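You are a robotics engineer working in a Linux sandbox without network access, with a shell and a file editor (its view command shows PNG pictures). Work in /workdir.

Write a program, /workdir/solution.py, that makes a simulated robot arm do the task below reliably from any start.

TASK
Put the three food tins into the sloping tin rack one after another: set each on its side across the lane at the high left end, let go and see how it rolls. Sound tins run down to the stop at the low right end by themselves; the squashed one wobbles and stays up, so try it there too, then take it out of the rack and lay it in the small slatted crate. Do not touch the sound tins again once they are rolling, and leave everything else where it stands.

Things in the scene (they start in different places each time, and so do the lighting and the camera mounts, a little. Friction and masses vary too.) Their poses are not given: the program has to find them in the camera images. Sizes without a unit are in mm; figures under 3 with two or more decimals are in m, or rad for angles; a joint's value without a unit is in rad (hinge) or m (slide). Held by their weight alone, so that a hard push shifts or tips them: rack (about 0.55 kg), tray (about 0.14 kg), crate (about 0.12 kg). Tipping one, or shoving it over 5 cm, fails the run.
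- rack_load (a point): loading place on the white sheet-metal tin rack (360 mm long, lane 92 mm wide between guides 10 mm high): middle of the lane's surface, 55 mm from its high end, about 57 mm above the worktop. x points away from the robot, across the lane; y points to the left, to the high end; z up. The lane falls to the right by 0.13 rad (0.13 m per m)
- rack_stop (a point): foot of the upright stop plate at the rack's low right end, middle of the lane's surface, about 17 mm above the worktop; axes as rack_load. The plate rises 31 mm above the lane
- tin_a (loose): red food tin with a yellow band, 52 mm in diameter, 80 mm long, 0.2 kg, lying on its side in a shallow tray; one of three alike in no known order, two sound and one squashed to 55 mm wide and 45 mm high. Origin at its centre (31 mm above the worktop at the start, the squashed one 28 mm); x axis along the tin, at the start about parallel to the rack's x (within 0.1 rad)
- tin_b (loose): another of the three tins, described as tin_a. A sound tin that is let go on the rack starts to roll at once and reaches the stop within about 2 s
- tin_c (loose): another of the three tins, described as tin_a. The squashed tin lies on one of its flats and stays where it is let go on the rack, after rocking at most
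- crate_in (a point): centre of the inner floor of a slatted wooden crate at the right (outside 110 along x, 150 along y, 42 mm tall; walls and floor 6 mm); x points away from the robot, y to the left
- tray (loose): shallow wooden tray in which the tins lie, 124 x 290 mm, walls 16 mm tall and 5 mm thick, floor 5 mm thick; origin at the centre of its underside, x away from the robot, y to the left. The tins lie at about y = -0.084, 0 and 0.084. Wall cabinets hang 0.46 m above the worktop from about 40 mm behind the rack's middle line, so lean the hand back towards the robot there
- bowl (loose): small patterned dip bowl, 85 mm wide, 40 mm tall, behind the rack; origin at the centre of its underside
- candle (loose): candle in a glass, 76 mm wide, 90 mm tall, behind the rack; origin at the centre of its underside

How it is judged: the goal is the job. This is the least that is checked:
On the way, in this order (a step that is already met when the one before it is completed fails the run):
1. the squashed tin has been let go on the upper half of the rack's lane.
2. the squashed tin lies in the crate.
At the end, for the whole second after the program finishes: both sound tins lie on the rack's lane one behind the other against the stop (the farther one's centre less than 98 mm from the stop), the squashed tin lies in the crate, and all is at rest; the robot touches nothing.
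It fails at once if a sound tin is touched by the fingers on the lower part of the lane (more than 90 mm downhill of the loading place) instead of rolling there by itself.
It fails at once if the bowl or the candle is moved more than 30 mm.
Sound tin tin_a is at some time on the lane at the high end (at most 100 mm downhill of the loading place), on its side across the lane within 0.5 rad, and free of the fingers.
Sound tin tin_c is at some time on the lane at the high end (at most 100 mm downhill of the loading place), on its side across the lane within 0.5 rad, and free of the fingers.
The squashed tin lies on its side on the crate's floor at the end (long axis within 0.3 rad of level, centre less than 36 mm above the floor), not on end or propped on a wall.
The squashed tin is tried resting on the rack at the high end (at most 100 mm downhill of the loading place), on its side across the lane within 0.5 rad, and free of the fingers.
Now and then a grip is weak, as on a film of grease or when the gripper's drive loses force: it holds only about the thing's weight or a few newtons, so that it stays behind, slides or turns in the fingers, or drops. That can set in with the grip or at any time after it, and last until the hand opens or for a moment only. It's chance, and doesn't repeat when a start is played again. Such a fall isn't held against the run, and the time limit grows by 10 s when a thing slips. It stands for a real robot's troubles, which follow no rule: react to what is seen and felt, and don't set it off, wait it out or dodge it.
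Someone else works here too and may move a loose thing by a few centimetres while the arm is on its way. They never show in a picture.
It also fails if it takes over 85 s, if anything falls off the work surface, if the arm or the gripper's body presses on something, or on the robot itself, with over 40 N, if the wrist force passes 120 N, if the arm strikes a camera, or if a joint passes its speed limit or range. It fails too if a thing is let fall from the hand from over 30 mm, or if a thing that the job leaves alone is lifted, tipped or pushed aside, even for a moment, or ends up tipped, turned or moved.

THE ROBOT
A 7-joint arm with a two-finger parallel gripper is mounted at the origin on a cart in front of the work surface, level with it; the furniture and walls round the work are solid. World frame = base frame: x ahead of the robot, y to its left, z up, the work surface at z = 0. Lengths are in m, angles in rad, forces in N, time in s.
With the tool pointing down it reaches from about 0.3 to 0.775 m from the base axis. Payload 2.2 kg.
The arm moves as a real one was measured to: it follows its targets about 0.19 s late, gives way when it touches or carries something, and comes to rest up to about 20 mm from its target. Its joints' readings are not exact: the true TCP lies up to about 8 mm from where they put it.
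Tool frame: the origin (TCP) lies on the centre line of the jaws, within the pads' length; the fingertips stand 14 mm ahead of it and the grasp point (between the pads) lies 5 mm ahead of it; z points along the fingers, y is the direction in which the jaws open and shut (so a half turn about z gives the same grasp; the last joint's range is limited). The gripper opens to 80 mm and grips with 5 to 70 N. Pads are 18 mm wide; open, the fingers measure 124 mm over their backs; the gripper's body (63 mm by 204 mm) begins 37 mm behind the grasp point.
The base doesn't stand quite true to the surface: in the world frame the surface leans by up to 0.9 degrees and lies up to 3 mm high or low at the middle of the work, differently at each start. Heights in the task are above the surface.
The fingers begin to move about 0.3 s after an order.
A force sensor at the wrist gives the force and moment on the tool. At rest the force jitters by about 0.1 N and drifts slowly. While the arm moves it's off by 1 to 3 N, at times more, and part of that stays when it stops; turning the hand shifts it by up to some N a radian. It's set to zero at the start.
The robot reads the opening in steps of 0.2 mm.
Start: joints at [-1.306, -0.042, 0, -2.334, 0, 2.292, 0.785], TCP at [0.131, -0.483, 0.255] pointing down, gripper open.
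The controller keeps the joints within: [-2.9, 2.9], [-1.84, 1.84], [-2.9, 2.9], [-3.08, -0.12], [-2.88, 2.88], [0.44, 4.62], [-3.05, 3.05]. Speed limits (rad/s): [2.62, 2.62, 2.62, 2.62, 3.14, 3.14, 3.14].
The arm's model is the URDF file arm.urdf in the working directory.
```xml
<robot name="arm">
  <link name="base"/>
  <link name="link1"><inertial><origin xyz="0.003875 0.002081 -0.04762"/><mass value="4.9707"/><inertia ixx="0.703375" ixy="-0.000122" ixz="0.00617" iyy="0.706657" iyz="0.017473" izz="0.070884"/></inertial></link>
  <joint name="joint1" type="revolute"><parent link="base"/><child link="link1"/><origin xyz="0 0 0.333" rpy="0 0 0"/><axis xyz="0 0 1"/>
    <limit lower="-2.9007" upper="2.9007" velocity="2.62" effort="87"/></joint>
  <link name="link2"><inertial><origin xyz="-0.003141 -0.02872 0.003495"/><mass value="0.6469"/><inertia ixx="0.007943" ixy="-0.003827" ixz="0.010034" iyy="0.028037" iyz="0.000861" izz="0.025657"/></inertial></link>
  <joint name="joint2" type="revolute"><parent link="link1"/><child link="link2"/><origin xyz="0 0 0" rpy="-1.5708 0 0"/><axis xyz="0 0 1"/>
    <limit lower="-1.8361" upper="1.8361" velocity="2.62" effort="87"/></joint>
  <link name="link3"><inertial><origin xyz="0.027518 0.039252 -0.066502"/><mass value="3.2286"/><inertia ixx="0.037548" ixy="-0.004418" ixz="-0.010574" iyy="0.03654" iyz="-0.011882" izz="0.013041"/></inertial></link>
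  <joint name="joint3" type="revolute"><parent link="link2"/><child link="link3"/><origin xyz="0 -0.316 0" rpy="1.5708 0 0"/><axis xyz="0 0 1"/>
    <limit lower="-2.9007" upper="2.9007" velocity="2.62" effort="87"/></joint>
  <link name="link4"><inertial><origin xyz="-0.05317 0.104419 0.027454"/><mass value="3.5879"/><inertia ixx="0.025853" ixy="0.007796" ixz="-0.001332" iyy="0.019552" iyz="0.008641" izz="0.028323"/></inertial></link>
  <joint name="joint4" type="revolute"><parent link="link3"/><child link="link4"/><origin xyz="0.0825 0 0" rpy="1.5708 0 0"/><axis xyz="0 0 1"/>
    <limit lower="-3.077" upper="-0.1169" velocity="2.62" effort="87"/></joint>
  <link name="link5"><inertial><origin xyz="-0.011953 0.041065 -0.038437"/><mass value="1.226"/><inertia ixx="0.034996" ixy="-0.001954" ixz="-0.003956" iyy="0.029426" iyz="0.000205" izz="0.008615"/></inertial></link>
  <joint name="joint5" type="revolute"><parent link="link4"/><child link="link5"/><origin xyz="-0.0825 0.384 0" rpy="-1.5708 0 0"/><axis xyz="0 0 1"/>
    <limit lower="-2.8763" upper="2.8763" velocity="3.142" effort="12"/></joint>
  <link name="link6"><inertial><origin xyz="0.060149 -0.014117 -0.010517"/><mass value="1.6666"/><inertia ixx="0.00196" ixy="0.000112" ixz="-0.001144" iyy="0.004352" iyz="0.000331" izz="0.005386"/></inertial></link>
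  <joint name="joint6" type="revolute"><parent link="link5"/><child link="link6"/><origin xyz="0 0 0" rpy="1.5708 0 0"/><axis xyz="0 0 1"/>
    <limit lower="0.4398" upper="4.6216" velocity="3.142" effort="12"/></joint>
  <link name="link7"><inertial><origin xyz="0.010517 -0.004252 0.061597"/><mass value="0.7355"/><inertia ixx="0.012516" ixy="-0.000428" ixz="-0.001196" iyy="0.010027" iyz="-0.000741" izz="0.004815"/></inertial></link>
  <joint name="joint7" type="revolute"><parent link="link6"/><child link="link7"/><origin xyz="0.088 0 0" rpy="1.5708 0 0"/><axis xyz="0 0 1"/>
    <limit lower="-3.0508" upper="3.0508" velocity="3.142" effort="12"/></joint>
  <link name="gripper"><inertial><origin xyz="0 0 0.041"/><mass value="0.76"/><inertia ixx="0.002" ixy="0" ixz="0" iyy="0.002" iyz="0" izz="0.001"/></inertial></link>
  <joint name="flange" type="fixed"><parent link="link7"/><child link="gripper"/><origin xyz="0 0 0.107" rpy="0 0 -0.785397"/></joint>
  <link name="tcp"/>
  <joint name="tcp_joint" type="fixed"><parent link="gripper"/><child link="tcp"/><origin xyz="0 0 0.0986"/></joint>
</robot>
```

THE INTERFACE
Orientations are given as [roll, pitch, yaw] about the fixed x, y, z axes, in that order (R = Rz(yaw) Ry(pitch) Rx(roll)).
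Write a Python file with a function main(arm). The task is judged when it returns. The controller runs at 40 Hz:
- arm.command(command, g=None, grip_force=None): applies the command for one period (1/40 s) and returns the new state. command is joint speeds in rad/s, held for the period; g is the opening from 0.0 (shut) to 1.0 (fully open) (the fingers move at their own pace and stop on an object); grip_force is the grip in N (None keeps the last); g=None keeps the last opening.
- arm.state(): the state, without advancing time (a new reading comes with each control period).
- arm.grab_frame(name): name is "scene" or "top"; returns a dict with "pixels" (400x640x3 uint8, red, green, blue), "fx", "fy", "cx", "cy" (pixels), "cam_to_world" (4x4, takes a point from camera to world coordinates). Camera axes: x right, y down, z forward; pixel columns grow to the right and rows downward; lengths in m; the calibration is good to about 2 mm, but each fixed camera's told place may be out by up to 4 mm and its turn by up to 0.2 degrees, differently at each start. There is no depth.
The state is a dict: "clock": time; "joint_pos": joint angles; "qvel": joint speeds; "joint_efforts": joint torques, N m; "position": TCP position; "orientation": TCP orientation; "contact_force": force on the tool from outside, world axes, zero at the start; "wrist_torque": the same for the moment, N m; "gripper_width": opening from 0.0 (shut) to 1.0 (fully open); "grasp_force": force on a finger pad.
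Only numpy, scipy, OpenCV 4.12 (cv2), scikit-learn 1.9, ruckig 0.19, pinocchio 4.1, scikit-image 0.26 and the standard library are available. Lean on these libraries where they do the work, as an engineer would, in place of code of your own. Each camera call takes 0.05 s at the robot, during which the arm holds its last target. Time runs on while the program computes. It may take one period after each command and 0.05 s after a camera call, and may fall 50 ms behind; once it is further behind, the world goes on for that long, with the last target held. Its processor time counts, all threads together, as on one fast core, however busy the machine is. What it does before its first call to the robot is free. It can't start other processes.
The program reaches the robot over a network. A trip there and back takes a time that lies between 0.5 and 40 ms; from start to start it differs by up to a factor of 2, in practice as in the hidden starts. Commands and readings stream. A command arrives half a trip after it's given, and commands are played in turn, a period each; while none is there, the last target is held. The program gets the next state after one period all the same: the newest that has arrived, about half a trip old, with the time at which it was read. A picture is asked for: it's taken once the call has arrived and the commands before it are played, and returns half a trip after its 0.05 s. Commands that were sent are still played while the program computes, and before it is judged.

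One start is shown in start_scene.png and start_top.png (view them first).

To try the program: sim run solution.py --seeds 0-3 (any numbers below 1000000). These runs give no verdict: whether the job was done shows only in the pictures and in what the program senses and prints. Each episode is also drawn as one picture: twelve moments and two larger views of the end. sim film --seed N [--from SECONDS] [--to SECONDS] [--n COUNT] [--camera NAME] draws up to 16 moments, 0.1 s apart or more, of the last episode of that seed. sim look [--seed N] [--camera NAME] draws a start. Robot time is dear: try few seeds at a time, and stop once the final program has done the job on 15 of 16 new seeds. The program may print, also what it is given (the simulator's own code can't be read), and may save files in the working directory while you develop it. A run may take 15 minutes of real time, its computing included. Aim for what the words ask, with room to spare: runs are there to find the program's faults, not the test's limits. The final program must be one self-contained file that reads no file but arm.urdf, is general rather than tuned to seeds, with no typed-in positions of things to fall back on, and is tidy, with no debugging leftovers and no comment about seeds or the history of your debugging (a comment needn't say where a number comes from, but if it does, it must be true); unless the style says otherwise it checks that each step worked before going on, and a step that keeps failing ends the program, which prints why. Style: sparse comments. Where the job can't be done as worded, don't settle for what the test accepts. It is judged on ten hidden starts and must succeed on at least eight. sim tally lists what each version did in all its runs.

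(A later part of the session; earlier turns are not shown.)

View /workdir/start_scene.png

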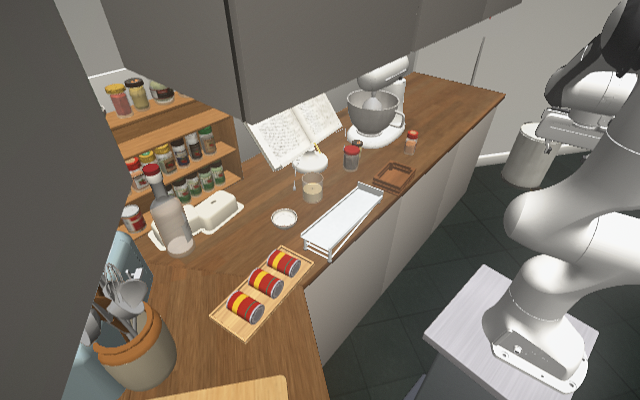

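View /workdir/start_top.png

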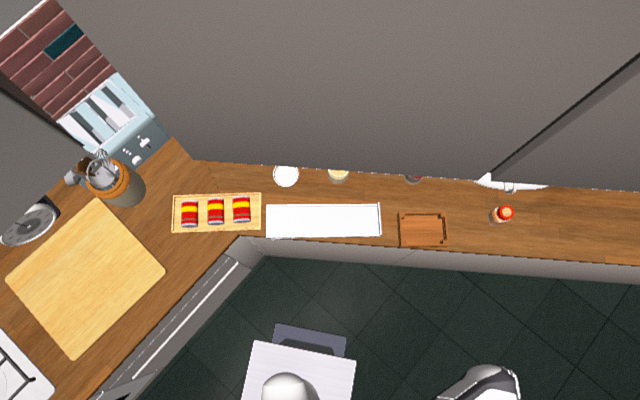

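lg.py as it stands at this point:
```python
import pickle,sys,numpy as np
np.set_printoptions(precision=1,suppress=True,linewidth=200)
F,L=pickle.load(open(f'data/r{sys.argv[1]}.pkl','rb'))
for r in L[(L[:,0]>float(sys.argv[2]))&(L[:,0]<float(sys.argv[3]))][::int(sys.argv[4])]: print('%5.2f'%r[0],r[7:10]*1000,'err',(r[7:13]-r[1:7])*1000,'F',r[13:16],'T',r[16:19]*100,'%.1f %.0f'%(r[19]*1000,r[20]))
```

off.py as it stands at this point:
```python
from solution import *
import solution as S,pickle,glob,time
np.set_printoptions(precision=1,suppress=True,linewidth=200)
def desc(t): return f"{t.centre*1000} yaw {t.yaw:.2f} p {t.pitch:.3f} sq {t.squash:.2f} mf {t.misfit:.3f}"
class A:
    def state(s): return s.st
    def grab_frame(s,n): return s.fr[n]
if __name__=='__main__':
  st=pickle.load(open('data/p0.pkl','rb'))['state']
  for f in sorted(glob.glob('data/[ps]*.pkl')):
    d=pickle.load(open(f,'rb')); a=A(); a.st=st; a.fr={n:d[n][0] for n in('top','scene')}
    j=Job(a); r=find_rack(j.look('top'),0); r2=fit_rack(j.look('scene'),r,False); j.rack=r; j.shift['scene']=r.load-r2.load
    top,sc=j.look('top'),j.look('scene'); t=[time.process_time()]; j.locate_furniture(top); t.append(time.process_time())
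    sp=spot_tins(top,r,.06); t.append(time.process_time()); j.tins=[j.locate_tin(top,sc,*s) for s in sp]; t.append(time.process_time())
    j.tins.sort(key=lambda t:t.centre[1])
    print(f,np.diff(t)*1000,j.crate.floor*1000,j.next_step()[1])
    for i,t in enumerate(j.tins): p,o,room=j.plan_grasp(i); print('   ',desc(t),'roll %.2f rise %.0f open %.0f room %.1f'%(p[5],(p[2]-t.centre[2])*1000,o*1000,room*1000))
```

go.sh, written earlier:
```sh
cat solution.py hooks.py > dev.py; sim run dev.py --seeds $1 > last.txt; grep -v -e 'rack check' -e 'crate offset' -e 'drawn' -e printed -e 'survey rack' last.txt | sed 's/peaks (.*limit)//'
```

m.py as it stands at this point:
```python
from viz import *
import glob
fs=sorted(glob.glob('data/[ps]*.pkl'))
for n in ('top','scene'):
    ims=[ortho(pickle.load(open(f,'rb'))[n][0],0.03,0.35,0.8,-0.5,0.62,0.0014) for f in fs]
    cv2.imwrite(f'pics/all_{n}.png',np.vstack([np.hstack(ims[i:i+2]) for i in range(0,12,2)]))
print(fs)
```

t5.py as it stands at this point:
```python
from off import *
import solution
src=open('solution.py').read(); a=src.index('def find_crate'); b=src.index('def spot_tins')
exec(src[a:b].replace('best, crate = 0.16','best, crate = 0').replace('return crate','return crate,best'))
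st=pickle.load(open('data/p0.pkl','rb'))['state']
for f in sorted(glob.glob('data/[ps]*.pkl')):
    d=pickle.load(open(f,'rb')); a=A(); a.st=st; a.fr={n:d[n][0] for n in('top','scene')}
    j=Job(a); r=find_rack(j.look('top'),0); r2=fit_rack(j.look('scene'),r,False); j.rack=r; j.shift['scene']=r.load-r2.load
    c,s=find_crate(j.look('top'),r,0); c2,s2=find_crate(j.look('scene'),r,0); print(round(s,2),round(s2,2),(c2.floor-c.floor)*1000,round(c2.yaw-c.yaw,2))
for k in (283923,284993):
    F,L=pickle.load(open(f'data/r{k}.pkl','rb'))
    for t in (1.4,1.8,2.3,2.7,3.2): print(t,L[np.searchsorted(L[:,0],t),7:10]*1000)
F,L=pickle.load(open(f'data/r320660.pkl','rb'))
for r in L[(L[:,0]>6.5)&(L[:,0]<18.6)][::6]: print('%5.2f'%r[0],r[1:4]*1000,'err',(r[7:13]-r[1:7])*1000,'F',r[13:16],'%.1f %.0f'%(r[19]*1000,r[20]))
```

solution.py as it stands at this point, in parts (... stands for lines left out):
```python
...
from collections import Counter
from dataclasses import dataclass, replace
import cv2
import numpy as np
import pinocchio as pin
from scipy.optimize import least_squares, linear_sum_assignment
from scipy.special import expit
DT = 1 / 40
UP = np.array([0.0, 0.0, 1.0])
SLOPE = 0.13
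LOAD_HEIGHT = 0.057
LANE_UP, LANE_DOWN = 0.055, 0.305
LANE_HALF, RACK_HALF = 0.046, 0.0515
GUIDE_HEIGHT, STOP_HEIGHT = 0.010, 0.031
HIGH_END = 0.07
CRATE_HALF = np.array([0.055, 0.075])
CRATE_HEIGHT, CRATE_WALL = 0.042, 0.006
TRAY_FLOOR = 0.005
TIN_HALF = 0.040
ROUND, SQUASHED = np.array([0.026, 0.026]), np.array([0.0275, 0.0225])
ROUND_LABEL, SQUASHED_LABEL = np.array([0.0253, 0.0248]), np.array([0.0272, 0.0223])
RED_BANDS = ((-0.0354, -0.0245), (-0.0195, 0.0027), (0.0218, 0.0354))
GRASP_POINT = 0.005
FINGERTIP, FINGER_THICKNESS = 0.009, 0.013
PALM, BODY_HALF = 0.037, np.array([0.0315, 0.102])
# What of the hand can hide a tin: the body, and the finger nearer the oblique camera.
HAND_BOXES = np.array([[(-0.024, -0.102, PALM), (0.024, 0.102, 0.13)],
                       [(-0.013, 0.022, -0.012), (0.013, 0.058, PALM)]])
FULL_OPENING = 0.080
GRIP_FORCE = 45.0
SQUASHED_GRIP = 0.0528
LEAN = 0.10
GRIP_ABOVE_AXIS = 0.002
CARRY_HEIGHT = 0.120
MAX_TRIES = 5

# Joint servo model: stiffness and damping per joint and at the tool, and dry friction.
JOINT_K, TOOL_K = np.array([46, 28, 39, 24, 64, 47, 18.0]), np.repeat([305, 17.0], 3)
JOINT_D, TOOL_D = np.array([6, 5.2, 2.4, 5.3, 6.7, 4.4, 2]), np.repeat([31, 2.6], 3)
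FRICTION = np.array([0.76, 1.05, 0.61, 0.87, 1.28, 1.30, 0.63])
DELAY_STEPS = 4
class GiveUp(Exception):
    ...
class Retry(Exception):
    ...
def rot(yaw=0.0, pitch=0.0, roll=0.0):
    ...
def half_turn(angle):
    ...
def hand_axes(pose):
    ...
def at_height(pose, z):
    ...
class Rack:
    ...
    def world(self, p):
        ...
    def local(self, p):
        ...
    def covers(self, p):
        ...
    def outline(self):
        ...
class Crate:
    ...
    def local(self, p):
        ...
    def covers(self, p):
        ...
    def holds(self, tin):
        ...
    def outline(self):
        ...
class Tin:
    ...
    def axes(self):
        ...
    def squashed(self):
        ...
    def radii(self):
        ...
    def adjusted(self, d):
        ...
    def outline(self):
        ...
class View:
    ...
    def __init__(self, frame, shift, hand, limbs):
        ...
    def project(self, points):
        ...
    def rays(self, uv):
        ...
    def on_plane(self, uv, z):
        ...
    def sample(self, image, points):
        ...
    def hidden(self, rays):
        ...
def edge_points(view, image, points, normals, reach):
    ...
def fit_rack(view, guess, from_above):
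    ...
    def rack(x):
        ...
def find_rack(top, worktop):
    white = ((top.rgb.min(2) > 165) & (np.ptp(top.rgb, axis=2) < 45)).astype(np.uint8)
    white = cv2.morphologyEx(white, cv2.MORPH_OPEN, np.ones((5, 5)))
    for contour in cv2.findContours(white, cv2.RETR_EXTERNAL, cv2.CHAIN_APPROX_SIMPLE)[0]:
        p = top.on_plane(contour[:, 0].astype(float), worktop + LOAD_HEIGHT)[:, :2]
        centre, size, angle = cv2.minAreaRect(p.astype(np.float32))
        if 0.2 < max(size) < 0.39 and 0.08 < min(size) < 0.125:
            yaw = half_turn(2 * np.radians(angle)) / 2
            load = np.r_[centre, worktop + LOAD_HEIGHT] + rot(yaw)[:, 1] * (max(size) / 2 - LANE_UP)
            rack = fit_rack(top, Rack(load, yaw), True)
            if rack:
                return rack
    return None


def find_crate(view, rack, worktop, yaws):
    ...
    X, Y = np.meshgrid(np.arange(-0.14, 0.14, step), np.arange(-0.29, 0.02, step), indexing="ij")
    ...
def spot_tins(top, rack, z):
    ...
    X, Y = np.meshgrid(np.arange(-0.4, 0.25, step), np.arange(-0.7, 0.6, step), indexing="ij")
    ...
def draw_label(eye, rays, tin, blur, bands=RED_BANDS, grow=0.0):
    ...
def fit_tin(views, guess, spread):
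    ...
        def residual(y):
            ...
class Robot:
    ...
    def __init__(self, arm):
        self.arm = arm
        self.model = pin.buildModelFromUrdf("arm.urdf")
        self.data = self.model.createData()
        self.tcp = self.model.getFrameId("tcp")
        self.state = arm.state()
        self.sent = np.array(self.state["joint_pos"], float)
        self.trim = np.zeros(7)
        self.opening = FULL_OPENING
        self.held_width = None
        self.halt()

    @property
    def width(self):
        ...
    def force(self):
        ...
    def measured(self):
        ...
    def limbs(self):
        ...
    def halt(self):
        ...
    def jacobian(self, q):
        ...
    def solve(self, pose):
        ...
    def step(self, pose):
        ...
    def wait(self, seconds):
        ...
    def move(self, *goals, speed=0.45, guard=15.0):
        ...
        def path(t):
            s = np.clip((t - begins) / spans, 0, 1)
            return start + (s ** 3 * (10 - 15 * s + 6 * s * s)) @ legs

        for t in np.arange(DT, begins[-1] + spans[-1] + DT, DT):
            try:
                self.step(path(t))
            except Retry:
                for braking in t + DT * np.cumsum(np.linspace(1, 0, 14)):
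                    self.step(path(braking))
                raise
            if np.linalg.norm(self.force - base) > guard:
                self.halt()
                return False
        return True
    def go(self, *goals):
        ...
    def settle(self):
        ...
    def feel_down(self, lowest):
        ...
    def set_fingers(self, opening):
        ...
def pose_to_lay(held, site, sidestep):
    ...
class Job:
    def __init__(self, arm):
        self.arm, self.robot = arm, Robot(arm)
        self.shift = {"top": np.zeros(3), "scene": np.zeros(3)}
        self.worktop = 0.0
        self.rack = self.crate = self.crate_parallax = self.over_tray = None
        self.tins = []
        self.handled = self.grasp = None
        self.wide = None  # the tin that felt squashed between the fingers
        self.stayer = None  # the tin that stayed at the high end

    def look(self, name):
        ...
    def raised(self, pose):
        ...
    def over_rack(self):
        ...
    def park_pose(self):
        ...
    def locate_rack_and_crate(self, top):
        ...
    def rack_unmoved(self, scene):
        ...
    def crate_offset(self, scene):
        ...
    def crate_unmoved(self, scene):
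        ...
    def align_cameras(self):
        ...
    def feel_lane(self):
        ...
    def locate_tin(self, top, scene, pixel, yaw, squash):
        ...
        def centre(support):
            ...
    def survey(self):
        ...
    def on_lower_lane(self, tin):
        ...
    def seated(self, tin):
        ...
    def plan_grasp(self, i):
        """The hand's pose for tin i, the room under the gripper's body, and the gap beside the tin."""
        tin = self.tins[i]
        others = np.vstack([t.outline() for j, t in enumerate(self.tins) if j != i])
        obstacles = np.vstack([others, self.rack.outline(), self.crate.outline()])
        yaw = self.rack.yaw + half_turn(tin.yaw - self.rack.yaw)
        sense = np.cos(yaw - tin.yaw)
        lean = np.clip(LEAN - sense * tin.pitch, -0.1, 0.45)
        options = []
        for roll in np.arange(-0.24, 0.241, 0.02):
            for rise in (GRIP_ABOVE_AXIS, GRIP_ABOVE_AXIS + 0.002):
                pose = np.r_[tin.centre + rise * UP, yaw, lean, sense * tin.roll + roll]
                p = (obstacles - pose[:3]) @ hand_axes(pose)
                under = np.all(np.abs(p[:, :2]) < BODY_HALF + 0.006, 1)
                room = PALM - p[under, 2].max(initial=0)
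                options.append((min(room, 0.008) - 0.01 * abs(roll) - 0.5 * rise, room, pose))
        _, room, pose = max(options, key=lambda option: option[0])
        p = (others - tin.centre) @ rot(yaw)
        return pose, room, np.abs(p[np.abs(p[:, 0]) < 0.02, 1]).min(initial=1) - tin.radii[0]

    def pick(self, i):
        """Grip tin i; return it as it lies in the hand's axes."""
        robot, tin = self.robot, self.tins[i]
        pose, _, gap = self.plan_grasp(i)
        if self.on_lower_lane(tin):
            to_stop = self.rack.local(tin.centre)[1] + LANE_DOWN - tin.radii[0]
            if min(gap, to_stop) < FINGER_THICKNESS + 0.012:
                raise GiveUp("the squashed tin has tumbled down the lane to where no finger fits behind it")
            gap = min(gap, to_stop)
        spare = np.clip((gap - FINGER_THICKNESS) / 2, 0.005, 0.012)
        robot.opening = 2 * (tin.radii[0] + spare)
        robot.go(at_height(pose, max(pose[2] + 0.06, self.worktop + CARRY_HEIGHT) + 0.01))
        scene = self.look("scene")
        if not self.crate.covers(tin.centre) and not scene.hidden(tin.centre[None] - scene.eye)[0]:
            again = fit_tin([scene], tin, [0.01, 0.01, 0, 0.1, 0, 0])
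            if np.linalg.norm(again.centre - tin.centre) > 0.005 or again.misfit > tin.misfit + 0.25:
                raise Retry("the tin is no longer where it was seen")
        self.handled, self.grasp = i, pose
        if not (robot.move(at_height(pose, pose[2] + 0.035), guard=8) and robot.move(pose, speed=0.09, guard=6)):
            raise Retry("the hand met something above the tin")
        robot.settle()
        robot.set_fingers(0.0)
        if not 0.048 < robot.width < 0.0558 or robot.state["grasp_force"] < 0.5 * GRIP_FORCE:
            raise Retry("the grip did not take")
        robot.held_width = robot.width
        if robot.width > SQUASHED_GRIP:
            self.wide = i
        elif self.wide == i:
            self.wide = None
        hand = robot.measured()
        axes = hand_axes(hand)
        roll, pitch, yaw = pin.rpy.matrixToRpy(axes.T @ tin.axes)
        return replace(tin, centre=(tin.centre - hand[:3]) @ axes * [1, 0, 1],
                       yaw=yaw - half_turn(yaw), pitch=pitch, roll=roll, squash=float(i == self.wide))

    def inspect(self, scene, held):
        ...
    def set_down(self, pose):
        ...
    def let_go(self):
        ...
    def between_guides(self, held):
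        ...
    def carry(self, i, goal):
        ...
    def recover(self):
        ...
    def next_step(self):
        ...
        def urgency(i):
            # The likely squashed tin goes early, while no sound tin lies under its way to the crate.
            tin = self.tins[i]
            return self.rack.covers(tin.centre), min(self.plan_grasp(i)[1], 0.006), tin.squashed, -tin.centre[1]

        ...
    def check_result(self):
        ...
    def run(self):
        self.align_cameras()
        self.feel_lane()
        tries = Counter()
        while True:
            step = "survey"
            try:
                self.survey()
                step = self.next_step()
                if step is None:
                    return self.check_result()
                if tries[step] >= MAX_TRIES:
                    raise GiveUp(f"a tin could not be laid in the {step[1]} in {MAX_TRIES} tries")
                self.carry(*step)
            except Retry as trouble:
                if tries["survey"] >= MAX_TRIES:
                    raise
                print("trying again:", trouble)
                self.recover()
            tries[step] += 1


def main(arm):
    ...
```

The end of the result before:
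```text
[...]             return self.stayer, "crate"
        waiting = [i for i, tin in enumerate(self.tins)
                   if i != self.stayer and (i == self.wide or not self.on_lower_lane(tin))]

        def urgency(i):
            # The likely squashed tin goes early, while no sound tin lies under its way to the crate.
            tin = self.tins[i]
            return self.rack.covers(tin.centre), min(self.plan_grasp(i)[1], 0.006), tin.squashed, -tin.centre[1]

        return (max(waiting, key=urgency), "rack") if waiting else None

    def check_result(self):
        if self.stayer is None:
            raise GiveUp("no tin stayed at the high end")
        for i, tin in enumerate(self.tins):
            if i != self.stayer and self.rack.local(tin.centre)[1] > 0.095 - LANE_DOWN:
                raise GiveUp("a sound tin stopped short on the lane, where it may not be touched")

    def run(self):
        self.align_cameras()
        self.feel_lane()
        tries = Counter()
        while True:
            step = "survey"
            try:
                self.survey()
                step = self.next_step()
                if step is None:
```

```bash
cd /workdir; sim run solution.py --seeds 100-107 | tee f1.txt | grep -v -e drawn -e printed | sed 's/peaks (.*limit)//'
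cat > ends.py <<'E'
import re,sys,cv2,numpy as np
ims=[]
for s,p in re.findall(r'seed (\d+) drawn, picture: (\S+)',open(sys.argv[1]).read()):
    im=cv2.imread(p)[675:]; a=cv2.resize(im[170:320,110:520],None,fx=1.4,fy=1.4,interpolation=cv2.INTER_CUBIC); b=cv2.resize(im[150:360,760:1060],None,fx=1,fy=1)
    cv2.putText(a,s,(5,20),0,.7,(255,255,0),2); ims.append(np.hstack([a,b]))
cv2.imwrite('pics/ends.png',np.vstack([np.hstack(ims[i:i+2]) for i in range(0,len(ims),2)]))
E
python3 ends.py f1.txt
```

View /workdir/pics/ends.png

```text
seed 100: ran (62.15 s, 0.76 s of it while the program computed)
  : {'wrist_N': 5.13, 'joint_speed': 0.52}
    this tin stays at the high end: it is the squashed one
    trying again: the tin slipped out of the fingers
    done: two tins at the stop, the squashed one in the crate
seed 101: ran (56.11 s, 0.61 s of it while the program computed)
  : {'wrist_N': 5.87, 'joint_speed': 0.5}
    this tin stays at the high end: it is the squashed one
    done: two tins at the stop, the squashed one in the crate
seed 102: ran (59.83 s, 0.66 s of it while the program computed)
  : {'wrist_N': 5.73, 'joint_speed': 0.51}; upsets: ['rack was moved 26 mm at 2.5 s']
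    the rack is no longer where it was seen
    this tin stays at the high end: it is the squashed one
    done: two tins at the stop, the squashed one in the crate
seed 103: ran (60.78 s, 0.63 s of it while the program computed)
  : {'wrist_N': 5.25, 'joint_speed': 0.53}; upsets: ['rack was moved 18 mm at 2.3 s']
    the rack is no longer where it was seen
    this tin stays at the high end: it is the squashed one
    done: two tins at the stop, the squashed one in the crate
seed 104: ran (56.19 s, 0.62 s of it while the program computed)
  : {'wrist_N': 5.71, 'joint_speed': 0.5}
    this tin stays at the high end: it is the squashed one
    done: two tins at the stop, the squashed one in the crate
seed 105: ran (59.96 s, 0.62 s of it while the program computed)
  : {'wrist_N': 5.71, 'joint_speed': 0.5}; upsets: ['rack was moved 29 mm at 2.7 s']
    the rack is no longer where it was seen
    this tin stays at the high end: it is the squashed one
    done: two tins at the stop, the squashed one in the crate
seed 106: ran (35.91 s, 0.89 s of it while the program computed)
  : {'wrist_N': 7.88, 'joint_speed': 0.5}
    trying again: the hand met something above the tin
    trying again: the hand met something above the tin
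    trying again: the hand met something on its way
    trying again: the hand met something above the tin
    trying again: the hand met something on its way
    trying again: the hand met something above the tin
    trying again: the hand met something on its way
    trying again: the hand met something above the tin
    trying again: the hand met something on its way
    stopped: a tin could not be laid in the rack in 5 tries
seed 107: ran (56.33 s, 0.62 s of it while the program computed)
  : {'wrist_N': 6.41, 'joint_speed': 0.5}
    this tin stays at the high end: it is the squashed one
    done: two tins at the stop, the squashed one in the crate
8 run
```

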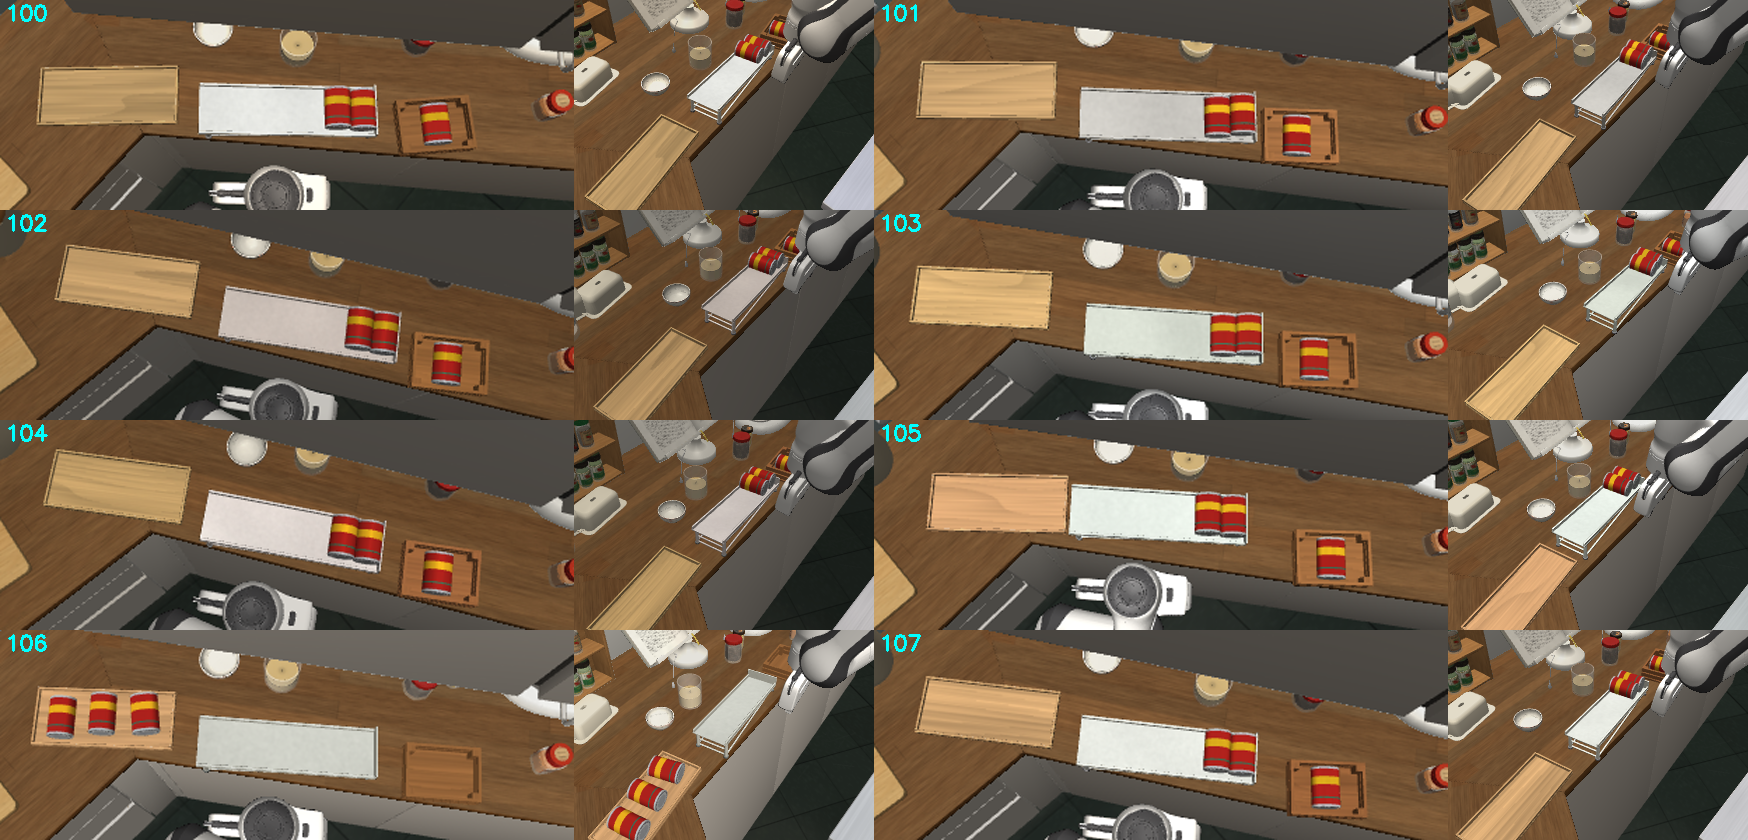

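```bash
cd /workdir; rm data/r*.pkl; sed 's/^MAX_TRIES = 5/MAX_TRIES = 2/' solution.py | cat - hooks.py > dev.py; sim run dev.py --seeds 106 | tee last.txt; k=$(grep -o 'id [0-9]*' last.txt | cut -c4-); python3 lg.py $k 3.8 5.6 4; echo; python3 lg.py $k 8.6 11.5 2; sim film --seed 106 --from 9 --to 10.6 --n 4
```

```text
seed 106: ran (19.59 s, 0.47 s of it while the program computed)
  peaks (forces smoothed over 0.04 s; joint_speed as a share of its limit): {'wrist_N': 7.04, 'joint_speed': 0.5}
  printed:
    id 257653
            rack check [2.4 0.1 0. ]
            crate offset [1.3 1.2 0. ]
            rack check [0.1 0.2 0. ]
      5.4 worktop 1.7 [1.2 0.3 1.7] [-1.2 -0.3  1.7]
      7.1 survey rack [524.1 102.5  58.7] 0.226 crate [ 587.2 -330.1    7.7]
            0 [493.2 444.6  32.9] y0.23 p0.000 r0.00 sq-0.06 mf0.020  [ 46.6 334.1 -69.7]
            1 [520.2 365.4  33. ] y0.24 p0.000 r0.00 sq-0.18 mf0.022  [ 55.1 251.5 -58.8]
            2 [541.2 281.7  30.2] y0.36 p0.000 r0.00 sq0.82 mf0.023  [ 56.8 165.6 -50.4]
            scene fit [-0.2  0.1  0. ] dp 0.000 mf 0.023
    trying again: the hand met something above the tin
     12.5 survey rack [524.1 102.5  58.7] 0.226 crate [ 587.2 -330.2    7.7]
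            2 [541.9 282.   30.3] y0.36 p0.000 r0.00 sq0.75 mf0.024  [ 57.6 165.8 -50.4]
            scene fit [-0.3  0.2  0. ] dp 0.000 mf 0.023
    trying again: the hand met something above the tin
    trying again: the hand met something on its way
     18.1 survey rack [524.1 102.5  58.7] 0.227 crate [ 586.2 -330.3    7.7]
            2 [542.8 282.4  30.1] y0.36 p0.000 r0.00 sq0.76 mf0.024  [ 58.6 165.9 -50.5]
    stopped: a tin could not be laid in the rack in 2 tries
    clock 18.2917
seed 106 drawn, picture: /workdir/pics/film_42_106.png
1 run
 3.81 [575.5 -19.9  75.9] err [ 3.1 -0.2  2.   1.1  7.7 -2.1] F [-0.8 -0.7  0.2] T [-20.1  12.8   1. ] 0.5 0
 3.91 [575.2 -20.   76.5] err [ 2.7 -0.2  2.6  0.8  6.8 -1.5] F [-0.5 -0.8  0.2] T [-20.8  11.7   0.4] 0.5 0
 4.01 [574.  -19.8  75.4] err [ 1.5 -0.1  1.4  0.9  3.7 -0.7] F [-0.7 -0.9  0. ] T [-21.2  12.2   1. ] 0.5 0
 4.17 [572.  -19.6  72.8] err [-0.4  0.1 -1.   1.1 -1.6  0.6] F [-0.8 -0.8 -0.4] T [-21.3  13.9   1.1] 0.5 0
 4.27 [571.5 -19.6  72.1] err [-1.   0.2 -0.3  1.  -3.   0.9] F [-0.7 -0.9  0.4] T [-20.9  12.7   1. ] 0.5 0
 4.37 [571.4 -19.7  70.4] err [-1.   0.   0.   0.1 -3.8  0.7] F [-0.7 -0.9  0.6] T [-21.2  13.    1.5] 0.5 0
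 4.47 [571.9 -20.1  68.2] err [-0.6 -0.4 -0.2 -1.5 -3.1 -0.1] F [-0.5 -0.9 -0.1] T [-22.9  13.2   1.1] 0.5 0
 4.57 [572.3 -20.1  66.2] err [-0.1 -0.4 -0.2 -1.6 -2.1 -0.3] F [-0.7 -0.6 -0.2] T [-22.8  12.3   1.3] 0.5 0
 4.67 [572.5 -19.8  64.4] err [ 0.1 -0.1 -0.  -1.  -1.5 -0. ] F [-0.9 -1.   0. ] T [-21.4  13.2   1.5] 0.5 0
 4.77 [572.4 -19.6  62.8] err [ 0.   0.2  0.4 -0.5 -1.1  0. ] F [-0.9 -1.1  0.1] T [-21.2  13.7   1.6] 0.5 0
 4.87 [572.2 -19.7  61.1] err [-0.2  0.1  0.7 -0.6 -0.9  0.1] F [-0.9 -0.9  0.3] T [-22.8  14.    0.7] 0.5 0
 4.97 [572.3 -19.9  59.5] err [-0.1 -0.2  1.1 -0.7 -0.4  0.1] F [-0.6 -0.9  0.3] T [-21.7  12.9   0.9] 0.5 0
 5.07 [572.4 -20.   57.5] err [-0.  -0.3  1.2 -0.4 -0.3  0.1] F [-0.4 -1.1  0.3] T [-22.1  13.    1.3] 0.5 0
 5.17 [572.5 -19.9  55.4] err [ 0.1 -0.2  1.  -0.2 -0.2 -0. ] F [-0.8 -0.8  0.1] T [-20.7  12.9   0.7] 0.5 0
 5.27 [572.5 -19.6  53.2] err [ 0.1  0.1  0.9 -0.1 -0.2 -0.1] F [-0.8 -0.7  0.2] T [-20.7  13.    0.5] 0.5 0
 5.37 [572.6 -19.5  51.7] err [ 0.2  0.3  1.3 -0.2  0.2  0. ] F [-3.4 -0.5  5.5] T [-2.9 60.6  8.5] 0.5 2
 5.47 [572.9 -19.5  51.9] err [ 0.3  0.  -1.7 -0.3  1.   0.6] F [-2.3 -1.1  3. ] T [-15.4  46.4   5.9] 0.5 2
 5.57 [574.3 -19.7  55.3] err [ 1.6 -0.2 -8.   0.7  5.8 -1.7] F [-1.3 -0.5 -1.6] T [-23.7  15.9   1. ] 0.5 0

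 8.61 [533.4 270.7 132.3] err [-2.8 -1.7 -0.3 -0.8  1.3  0.7] F [-0.7 -0.3 -0.8] T [7.2 9.5 1.8] 73.3 0
 8.66 [537.  277.  131.5] err [-1.5  0.2 -0.7  0.4  1.   0.7] F [-0.1 -0.  -0.6] T [ 6.3 10.   2.8] 73.3 0
 8.71 [539.7 281.4 131. ] err [-0.4  1.8 -0.9  1.4  0.9  0.7] F [ 0.1  0.6 -0.3] T [ 5.8 10.1  0.9] 73.3 0
 8.76 [541.4 284.  130.7] err [ 0.5  2.9 -1.1  2.1  0.7  0.6] F [-0.1 -0.3 -0. ] T [3.6 9.2 2.5] 73.3 0
 8.81 [542.3 285.1 130.6] err [ 1.1  3.5 -1.1  2.6  0.8  0.5] F [-0.3 -0.3 -0.2] T [ 1.7 11.6  2.8] 73.3 0
 8.86 [542.6 285.1 130.7] err [ 1.4  3.4 -1.   2.4  1.   0.6] F [-1.  -0.7 -0.7] T [-6.7 22.4  2.5] 73.3 0
 8.97 [541.9 282.7 131.4] err [ 0.7  1.  -0.1  0.   0.1  0.4] F [-0.7 -0.5 -0.2] T [-6.1 14.3  1. ] 73.3 0
 9.02 [541.2 281.4 131.5] err [-0.  -0.3  1.7 -0.6 -1.1  0.1] F [-1.  -1.1  0.2] T [-8.1 15.2  0.8] 73.3 0
 9.07 [540.5 280.5 131. ] err [-0.8 -1.2  4.9 -1.2 -2.8 -0.1] F [-0.2 -1.2  1.2] T [-5.7  8.4  1.9] 73.3 0
 9.12 [539.6 280.2 128.6] err [-1.6 -1.5  8.6 -1.  -5.8 -0.5] F [-1.2 -1.1  1.4] T [-8.5 21.3  1.4] 73.3 0
 9.17 [539.2 280.3 123.8] err [-2.  -1.4 11.6 -0.6 -7.6 -0.7] F [-0.5 -1.1  2. ] T [-6.4 13.3  0.5] 73.3 0
 9.22 [538.9 280.7 116.4] err [-2.3 -1.  13.3  0.2 -7.5 -0.9] F [-0.3 -0.7  1.4] T [-5.7 15.2  0.8] 73.3 0
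 9.27 [538.9 281.2 106.9] err [-2.3 -0.5 13.2  0.8 -6.1 -1. ] F [-1.  -0.6  1. ] T [-4.1 15.   1.2] 73.3 0
 9.32 [539.2 281.5  96.1] err [-2.1 -0.1 11.3  1.1 -3.9 -1. ] F [-0.8 -0.1 -0.1] T [-3.7 16.9  1.9] 73.3 0
 9.37 [539.6 281.7  85.3] err [-1.7  0.   8.   0.8 -1.7 -0.9] F [-0.7 -1.3 -0.6] T [-9.1 15.3  0.9] 73.3 0
 9.42 [540.1 281.8  75.5] err [-1.2  0.1  3.7 -0.2  0.1 -0.6] F [-1.  -0.9 -0.7] T [-6.9 18.3  1.8] 73.3 0
 9.47 [540.7 282.   68. ] err [-0.5  0.3 -0.5 -0.8  1.7 -0.3] F [-0.7 -0.4 -1.3] T [-6.4 18.5  0.7] 73.3 0
 9.52 [541.3 282.1  63.3] err [ 0.1  0.4 -4.  -1.3  2.6 -0.1] F [-0.6 -1.1 -1.7] T [-6.2 18.3  0.6] 73.3 0
 9.57 [542.  282.3  61.6] err [ 0.8  0.7 -5.5 -1.4  3.1  0.1] F [-0.8 -0.8 -1.5] T [-7.7 18.9  0.3] 73.3 0
 9.62 [543.  282.7  62.8] err [ 1.8  1.1 -4.3 -1.3  5.6  0.5] F [ 0.3 -0.5 -0.9] T [-1.5  7.5  1. ] 73.3 0
 9.67 [543.5 283.1  65.4] err [ 2.3  1.4 -1.3 -0.9  7.1  0.7] F [-0.6 -0.8 -0.4] T [-4.9 13.1  1.8] 73.3 0
 9.72 [543.7 283.2  67.7] err [ 2.5  1.5  2.1 -0.5  6.6  0.7] F [-0.5 -0.7  0.2] T [-5.4 13.9  1.3] 73.3 0
 9.77 [543.5 283.1  69. ] err [ 2.3  1.4  5.1 -0.2  5.1  0.5] F [-0.5 -0.7  1. ] T [-4.7 13.4  1.2] 73.3 0
 9.82 [543.1 282.9  68.4] err [ 1.9  1.2  7.  -0.   3.7  0.3] F [ 0.1 -0.2  1.2] T [0.2 3.  3.5] 73.3 0
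 9.87 [541.9 282.2  65.8] err [ 0.7  0.5  7.5 -0.2 -0.4 -0.1] F [-0.8 -1.2  0.5] T [-7.5 19.6  0.6] 73.3 0
 9.92 [540.9 281.7  61.8] err [-0.3 -0.   7.1 -0.4 -3.6 -0.4] F [-0.1 -1.1  0.9] T [-6.2 15.9  1.5] 73.3 0
 9.97 [540.1 281.2  56.8] err [-1.1 -0.5  6.  -0.4 -4.9 -0.5] F [-0.5 -0.9  0.6] T [-6.  16.4  1.7] 73.3 0
10.02 [539.7 280.9  51.2] err [-1.6 -0.8  4.4 -0.3 -4.8 -0.6] F [-0.6 -1.1 -0.1] T [-6.3 17.   1.5] 73.3 0
10.07 [539.5 280.8  45.6] err [-1.8 -0.9  2.6 -0.2 -4.2 -0.7] F [-0.4 -1.  -0.1] T [-5.5 17.9  1. ] 73.3 0
10.12 [539.5 280.8  40.5] err [-1.7 -0.9  0.8 -0.1 -3.5 -0.7] F [-0.3 -1.2 -0. ] T [-6.5 17.1  0.8] 73.3 0
10.17 [539.9 281.   36.2] err [-1.4 -0.7 -0.6 -0.  -2.7 -0.6] F [-0.8 -0.5 -0.7] T [-6.6 17.4  1.9] 73.3 0
10.22 [540.4 281.2  33. ] err [-0.8 -0.5 -1.7 -0.1 -1.8 -0.5] F [-0.5 -0.5 -0.6] T [-6.5 16.4  1.1] 73.3 0
10.27 [541.1 281.5  31.2] err [-0.1 -0.2 -2.  -0.  -0.8 -0.4] F [-4.1 -2.8 10.2] T [-96.6  52.3 -13.8] 73.3 6
10.32 [542.  282.   31.8] err [ 0.9  0.5  0.3 -0.4  1.9  0.5] F [-1.  -1.   0.3] T [-7.3 19.   0.6] 73.3 0
10.37 [542.6 282.3  32.3] err [ 1.5  0.8 -0.7 -0.4  3.3  0.7] F [ 0.1 -0.8  0.4] T [-0.4  6.2  1.1] 73.3 0
10.42 [542.8 282.4  32.9] err [ 1.7  0.9 -3.7 -0.5  4.3  0.8] F [-0.9 -1.2 -0.9] T [-6.8 23.6  0.8] 73.3 0
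10.47 [543.3 282.7  35. ] err [ 2.2  1.2 -7.7 -0.3  6.6  1. ] F [-1.1 -1.  -1.1] T [-7.8 18.   1.5] 73.3 0
10.52 [543.7 283.   39.2] err [  2.6   1.5 -11.6   0.2   8.8   1.2] F [-0.8 -0.9 -1.5] T [-5.4 17.1  0.5] 73.3 0
10.57 [544.1 283.2  46.1] err [  3.    1.7 -14.8   0.6   9.8   1.3] F [-0.7 -1.  -2.1] T [-5.9 16.1  0.6] 73.3 0
10.62 [544.2 283.4  55.5] err [  3.1   1.8 -16.5   1.2   9.3   1.3] F [-0.5 -0.8 -1.7] T [-5.6 15.6  1.4] 73.3 0
10.67 [544.1 283.4  66.9] err [  3.    1.8 -16.6   1.8   7.6   1.2] F [-0.2 -1.  -0.6] T [-6.1 16.6  1.4] 73.3 0
10.72 [543.8 283.4  79.6] err [  2.7   1.8 -14.9   2.3   5.3   1.1] F [-0.  -1.1 -0.1] T [-4.3 15.5  0.8] 73.3 0
10.77 [543.3 283.2  92.4] err [  2.3   1.8 -11.7   2.7   2.9   1. ] F [-0.7 -1.8  0.7] T [-3.7 13.9  1.8] 73.3 0
10.82 [542.6 282.9 104.3] err [ 2.   2.3 -7.7  2.8  0.8  0.9] F [-0.4 -2.   1. ] T [-4.8 12.2  1.3] 73.3 0
10.87 [541.6 282.4 114.2] err [ 2.   3.6 -3.5  3.1 -0.9  0.9] F [ 0.1 -1.8  1.8] T [-0.3 11.9  2.3] 73.3 0
10.92 [540.3 281.1 121.4] err [ 2.4  5.5  0.2  3.5 -2.   1. ] F [-0.3 -0.7  1.5] T [ 3.9 10.   1.1] 73.3 0
10.97 [538.6 278.4 125.6] err [ 3.2  7.6  2.6  3.9 -2.4  0.7] F [-0.1 -0.1  1.6] T [5.5 9.2 1.1] 73.3 0
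11.02 [535.6 273.8 126.6] err [ 3.8  9.5  2.6  4.2 -5.2  0.1] F [-0.3  0.5  1.4] T [ 5.3 12.6  1.8] 73.3 0
11.07 [532.1 267.2 125.5] err [ 4.7 11.3  0.4  4.  -6.5 -0. ] F [-0.5 -0.   0.8] T [ 7.9 10.1  2. ] 73.3 0
11.12 [528.  258.6 123.8] err [ 6.1 12.9 -2.6  3.5 -6.2  0.1] F [-0.8  0.5  0.2] T [ 7.3 11.9  1.5] 73.3 0
11.17 [523.2 248.  122.6] err [ 7.7 14.2 -5.4  2.8 -5.2  0.4] F [-0.3  1.3 -0.3] T [ 5.9 10.1  2.2] 73.3 0
11.22 [517.6 235.5 122.5] err [ 9.3 15.3 -7.3  2.6 -4.4  0.6] F [ 0.5 -0.1 -0.5] T [5.  9.7 1.6] 73.3 0
11.27 [511.  221.3 123.6] err [10.8 16.2 -8.2  2.5 -4.3  0.7] F [ 1.2  0.9 -0.6] T [ 4.  10.4  1.4] 73.3 0
11.32 [503.5 205.8 125.7] err [11.9 16.9 -8.1  2.8 -4.3  0.8] F [ 1.  -0.3 -0.6] T [2.1 9.3 2.5] 73.3 0
11.37 [495.  189.1 128.7] err [12.7 17.4 -7.4  2.9 -4.3  0.9] F [ 0.8 -0.6 -0.3] T [0.4 8.7 2.3] 73.3 0
11.42 [485.7 171.6 132.2] err [12.9 17.8 -6.3  3.1 -4.2  1. ] F [ 0.3 -0.6 -0.1] T [-0.8  9.6  1.8] 73.3 0
11.47 [475.6 153.3 135.7] err [12.7 17.9 -5.2  3.4 -3.9  1.1] F [-0.4  0.1  0. ] T [-2.  10.6  1.3] 73.3 0
picture: /workdir/pics/part_5_106.png
```

```bash
cd /workdir; python3 - <<'E'
s=open('solution.py').read()
def R(a,b):
    global s
    assert s.count(a)==1,(a,s.count(a)); s=s.replace(a,b)
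def B(a,b,new):
    global s
    i=s.index(a); j=s.index(b,i); s=s[:i]+new+s[j:]
B("    white = ((top.rgb.min(2)","        p = top.on_plane(contour",'''    grey = top.rgb.min(2) * (np.ptp(top.rgb, axis=2) < 45)
    grey = cv2.morphologyEx(grey, cv2.MORPH_OPEN, np.ones((5, 5)))
    masks = [np.uint8(grey > level) for level in (200, 165, 130)]
    for contour in (c for m in masks for c in cv2.findContours(m, cv2.RETR_EXTERNAL, cv2.CHAIN_APPROX_SIMPLE)[0]):
''')
R("GRIP_ABOVE_AXIS = 0.002\n","")
R("for rise in (GRIP_ABOVE_AXIS, GRIP_ABOVE_AXIS + 0.002):","for rise in (0.004,) if tin.squashed else (0.002, 0.004):")
R("0.005, 0.012)\n        robot.opening","0.005, 0.009)\n        robot.opening")
B("        if not (robot.move(at_height(pose, pose[2] + 0.035)","        robot.set_fingers(0.0)",'''        if not (robot.move(at_height(pose, pose[2] + 0.038), guard=8)
                and robot.move(at_height(pose, pose[2] + 0.008), speed=0.08, guard=6)):
            raise Retry("the hand met something above the tin")
        touch = robot.feel_down(pose[2])
        if touch is not None:
            # A fingertip on the tray's wall still leaves the pads beside the tin's widest part.
            if touch > tin.centre[2] + 0.009:
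                raise Retry("the hand met something above the tin")
            robot.go(at_height(pose, touch + 0.001))
''')
R('''                self.halt()
                return False
''','''                self.halt()
                self.wait(0.1)
                return False
''')
R('''            return self.rack.covers(tin.centre), min(self.plan_grasp(i)[1], 0.006), tin.squashed, -tin.centre[1]
''','''            room = min(self.plan_grasp(i)[1], 0.006)
            return self.rack.covers(tin.centre), self.tries[i, "rack"] < 3, room, tin.squashed, -tin.centre[1]
''')
R("        tries = Counter()\n","")
R("        self.tins = []\n","        self.tins, self.tries = [], Counter()\n")
R("if tries[step]","if self.tries[step]"); R('if tries["survey"]','if self.tries["survey"]'); R("            tries[step] += 1","            self.tries[step] += 1")
open('solution.py','w').write(s)
E
python3 - <<'E'
from off import *
for f in sorted(glob.glob('data/[ps]*.pkl')):
    d=pickle.load(open(f,'rb')); st=pickle.load(open('data/p0.pkl','rb'))['state']; out=[]
    for gain in (1,.8,.65):
        a=A(); a.st=st; a.fr={n:{**d[n][0],'pixels':np.uint8(d[n][0]['pixels']*gain)} for n in('top','scene')}
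        j=Job(a); j.align_cameras(); out.append(np.r_[j.rack.place[:2]*1000,j.crate.place[:2]*1000,len(spot_tins(j.look('top'),j.rack,.06))])
    print(*out)
E
rm data/r*; sh go.sh 106; python3 lg.py 257653 9.5 11.8 3
```

```text
[ 518.3  152.2  580.5 -310.4    3. ] [ 518.3  152.2  580.5 -310.4    3. ] [ 518.3  152.2  580.5 -310.4    3. ]
[ 526.1  116.5  584.6 -289.7    3. ] [ 526.1  116.5  584.6 -289.6    3. ] [ 526.1  116.5  584.6 -289.7    3. ]
[ 516.2  130.2  573.4 -284.8    3. ] [ 516.2  130.2  573.4 -284.8    3. ] [ 516.2  130.2  573.4 -284.8    3. ]
[ 526.2  142.3  578.6 -316.     3. ] [ 526.2  142.3  578.4 -314.8    3. ] [ 526.2  142.3  578.4 -314.8    3. ]
[ 517.1  114.8  579.5 -313.1    3. ] [ 517.1  114.8  579.5 -313.     3. ] [ 517.1  114.8  579.5 -313.1    3. ]
[ 522.6  123.   582.5 -292.8    3. ] [ 522.6  123.   582.5 -292.8    3. ] [ 522.6  123.   582.5 -292.8    3. ]
[ 519.3  147.5  588.4 -319.8    3. ] [ 519.3  147.5  588.4 -319.8    3. ] [ 519.3  147.5  588.4 -319.7    3. ]
[ 523.2  120.6  586.6 -285.7    3. ] [ 523.2  120.6  586.6 -285.7    3. ] [ 523.2  120.6  586.6 -285.7    3. ]
[ 522.1  146.8  580.2 -290.2    3. ] [ 522.1  146.8  580.2 -290.2    3. ] [ 522.1  146.8  580.2 -290.2    3. ]
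[ 526.7  120.8  592.8 -302.5    3. ] [ 526.7  120.8  592.7 -302.5    3. ] [ 526.7  120.8  593.  -303.7    3. ]
[ 528.8  114.9  583.1 -328.5    3. ] [ 528.8  114.9  583.1 -328.5    3. ] [ 528.7  114.9  584.3 -328.2    3. ]
[ 526.9  129.5  581.9 -315.8    3. ] [ 526.9  129.5  581.9 -315.8    3. ] [ 526.9  129.5  581.9 -315.8    3. ]
seed 106: ran (57.28 s, 0.65 s of it while the program computed)
  : {'wrist_N': 5.6, 'joint_speed': 0.5}
    id 257653
      5.4 worktop 1.7 [1.2 0.3 1.7] [-1.2 -0.3  1.7]
            0 [493.2 444.7  32.9] y0.23 p0.000 r0.00 sq-0.06 mf0.020  [ 46.6 334.1 -69.7]
            1 [520.2 365.4  33. ] y0.24 p0.000 r0.00 sq-0.18 mf0.022  [ 55.1 251.5 -58.8]
            2 [541.2 281.7  30.2] y0.36 p0.000 r0.00 sq0.81 mf0.023  [ 56.8 165.6 -50.4]
            scene fit [-0.2  0.1  0. ] dp 0.000 mf 0.023
     11.5 picked 2 w 54.4 F 45 [-1.4 -0.  -5.2] y0.00 p0.102 r-0.00 sq1.00 mf0.023
            scene fit [ 0.7 -3.3  0.5] dp -0.008 mf 0.026
            scene fit [ 0.5 -3.2  0.3] dp 0.000 mf 0.027
     16.0 set_down [ 1.1 -0.2 -1.1] lane [ 1.4 -0.4 26.1]
            2 [525.9  97.2  81.6] y0.23 p0.000 r0.13 sq1.00 mf0.025 lane [ 0.5 -2.5 23.4]
    this tin stays at the high end: it is the squashed one
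            scene fit [-0.1  0.4  0. ] dp 0.000 mf 0.023
     22.2 picked 2 w 54.4 F 45 [-1.3 -0.  -5.1] y0.00 p0.101 r-0.00 sq1.00 mf0.025
            scene fit [ 0.1 -0.8  0.1] dp -0.011 mf 0.030
            scene fit [-0.2 -0.6  0.1] dp 0.000 mf 0.031
     28.2 set_down [ 0.6 -0.7 -0.3] lane [ -35.2 -435.9   33. ]
            2 [ 587.2 -328.4   30.7] y0.17 p0.000 r0.00 sq1.00 mf0.022 crate [ 1.5  1.7 23. ]
            scene fit [-0.2  0.   0. ] dp 0.000 mf 0.019
     36.2 picked 1 w 51.0 F 45 [-1.1 -0.  -3.3] y0.00 p0.102 r-0.00 sq0.00 mf0.022
            scene fit [ 0.5 -4.4  0.6] dp -0.009 mf 0.024
            scene fit [ 0.4 -4.3  0.4] dp 0.000 mf 0.025
     40.8 set_down [ 1.2 -0.3 -2.2] lane [ 1.6 -0.6 26.3]
            1 [ 585.4 -175.9   47.2] y0.23 p0.000 r0.13 sq0.00 mf0.022 lane [  -3.3 -274.1   24.2]
            scene fit [-0.3  0.   0. ] dp 0.000 mf 0.017
     48.2 picked 0 w 51.0 F 45 [-1.3 -0.  -3.4] y0.00 p0.102 r-0.00 sq0.00 mf0.020
            scene fit [ 0.8 -5.1  0.7] dp -0.013 mf 0.027
            scene fit [ 0.5 -4.9  0.4] dp 0.000 mf 0.028
     53.4 set_down [ 1.1 -0.2 -3. ] lane [ 1.5 -0.6 25.5]
            0 [ 575.2 -133.7   53.5] y0.21 p0.000 r0.13 sq0.00 mf0.057 lane [  -3.9 -224.9   24.1]
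    done: two tins at the stop, the squashed one in the crate
    clock 55.9833
1 run
 9.53 [541.  283.   67.3] err [-0.2  1.3 -4.9  1.3  2.7  1. ] F [-0.9 -0.8 -1.6] T [-2.7 19.   1.1] 73.1 0
 9.60 [542.4 283.4  67.5] err [ 1.2  1.7 -4.6  0.8  5.   1.2] F [ 0.1 -0.4 -0.9] T [ 0.4 11.   2.2] 73.1 0
 9.68 [543.3 283.3  71.1] err [ 2.1  1.6 -0.2 -0.1  6.7  1.3] F [-0.5 -1.1  0. ] T [-1.9 15.4  1.6] 73.1 0
 9.75 [543.5 282.9  73.7] err [ 2.3  1.2  4.6 -0.8  5.2  1. ] F [-0.4 -0.7  0.6] T [-2.8 13.6  0.8] 73.1 0
 9.82 [542.8 282.4  72.5] err [ 1.6  0.7  7.1 -0.7  2.6  0.6] F [-0.  -0.4  1. ] T [ 2.5 10.5  1.8] 73.1 0
 9.90 [541.1 281.6  67.6] err [-0.1 -0.1  6.9  0.4 -2.9 -0.5] F [-0.9 -1.   0.7] T [-2.  18.7  1.4] 73.1 0
 9.97 [540.1 281.1  60.5] err [-1.2 -0.6  5.   0.9 -4.6 -0.8] F [-0.9 -0.9  0.4] T [-1.5 18.3  1.8] 73.1 0
10.05 [539.5 281.   52.6] err [-1.7 -0.7  2.1  1.1 -4.2 -0.5] F [-0.8 -1.  -0.4] T [-3.2 18.6  0.8] 73.1 0
10.12 [539.6 281.1  45.9] err [-1.6 -0.6 -0.6  0.8 -3.2 -0.3] F [-0.6 -1.  -0.3] T [-2.1 18.2  0.3] 73.1 0
10.20 [540.2 281.5  41.3] err [-1.  -0.2 -2.4  0.6 -2.1  0. ] F [-0.8 -0.6 -0.5] T [-3.5 18.6  1.1] 73.1 0
10.28 [541.1 282.   39.3] err [-0.1  0.3 -3.1  0.3 -1.   0.3] F [-0.7 -0.8 -0.5] T [-2.4 16.6  0.6] 73.1 0
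10.35 [541.9 282.4  39.8] err [ 0.7  0.7 -2.4  0.2  0.6  0.4] F [-0.6 -0.8 -0.3] T [-1.8 14.4  1.3] 73.1 0
10.43 [542.8 282.8  42. ] err [1.5 1.1 0.1 0.2 3.9 0.8] F [-0.4 -1.1  0.1] T [-2.  15.1  1.4] 73.1 0
10.50 [543.2 283.   43.9] err [2.  1.3 2.9 0.1 5.1 1. ] F [-0.6 -1.   0.7] T [-1.4 14.4  1.8] 73.1 0
10.57 [542.6 282.7  43.2] err [1.4 1.  3.6 0.2 3.5 0.7] F [-0.5 -0.6  0.7] T [ 0.1 12.4  1.3] 73.1 0
10.65 [540.9 281.8  40.3] err [-0.4  0.1  2.2  0.3 -1.8  0.1] F [-0.9 -1.   0.1] T [-4.  21.   0.9] 73.1 0
10.72 [539.7 281.3  37. ] err [-1.5 -0.4  0.4  0.5 -5.3 -0.3] F [-0.6 -1.2  0.1] T [-2.5 17.7  0.8] 73.1 0
10.80 [539.4 281.1  34.1] err [-1.8 -0.6 -1.   0.7 -5.5 -0.4] F [-0.8 -1.1 -0.4] T [-3.2 16.5  1. ] 73.1 0
10.88 [539.6 281.3  31.9] err [-1.7 -0.4 -2.2  0.3 -4.3 -0.3] F [-0.6 -1.3 -0.2] T [-3.2 16.6  1.2] 73.1 0
10.95 [540.  281.5  30.7] err [-1.2 -0.2 -3.4  0.1 -3.4 -0.1] F [-0.2 -0.9 -0.3] T [-3.7 10.5  0.7] 73.1 1
11.03 [540.8 281.9  31.7] err [-0.4  0.2 -2.4  0.1 -1.3  0.1] F [-0.5 -0.9  0. ] T [-1.2 12.5  1.8] 73.1 0
11.10 [541.7 282.4  33.6] err [ 0.5  0.7 -0.5  0.1  1.9  0.6] F [-1.2 -1.1  0. ] T [-4.4 19.7  1.4] 73.1 0
11.18 [542.5 282.8  35.6] err [1.3 1.1 1.5 0.  4.9 0.9] F [-0.7 -0.6  0.3] T [-1.1 15.3  1.4] 72.4 0
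11.25 [542.7 282.9  36.5] err [ 1.5  1.2  2.5 -0.   5.3  1. ] F [-0.4 -0.7  0.6] T [-0.  13.7  0.6] 66.9 0
11.32 [542.3 282.7  36.1] err [1.1 1.  2.  0.  3.3 0.6] F [-0.8 -0.9  0.1] T [-7.2 19.8  6.1] 59.9 0
11.40 [541.9 282.3  35.4] err [ 0.7  0.6  1.4 -0.1  1.9  0.4] F [-0.7 -0.6  1.6] T [ 0.7 23.5  2.7] 54.4 45
11.47 [541.9 282.3  35.5] err [ 0.7  0.6  1.4 -0.1  1.9  0.4] F [-1.5 -1.1  5.1] T [-5.2 21.4 -0.2] 54.4 45
11.55 [541.8 282.4  35.4] err [ 0.6  0.7  0.5 -0.2  1.9  0.4] F [-1.4 -1.1  5. ] T [-6.5 21.2 -0.3] 54.4 45
11.62 [541.9 282.3  35.8] err [ 0.7  0.6 -3.8 -0.2  2.1  0.4] F [-0.6 -0.7 -3.1] T [-3.9 20.4  0.5] 54.4 45
11.70 [541.4 282.1  37.8] err [  0.1   0.4 -11.6  -0.2   1.6   0.3] F [-0.9 -0.6 -4.1] T [-5.5 24.3  1.4] 54.4 45
11.78 [541.2 281.8  45. ] err [ -0.    0.1 -18.8  -0.5   1.3  -0.1] F [-0.9 -1.3 -5.2] T [-4.6 25.9  1. ] 54.4 45
```

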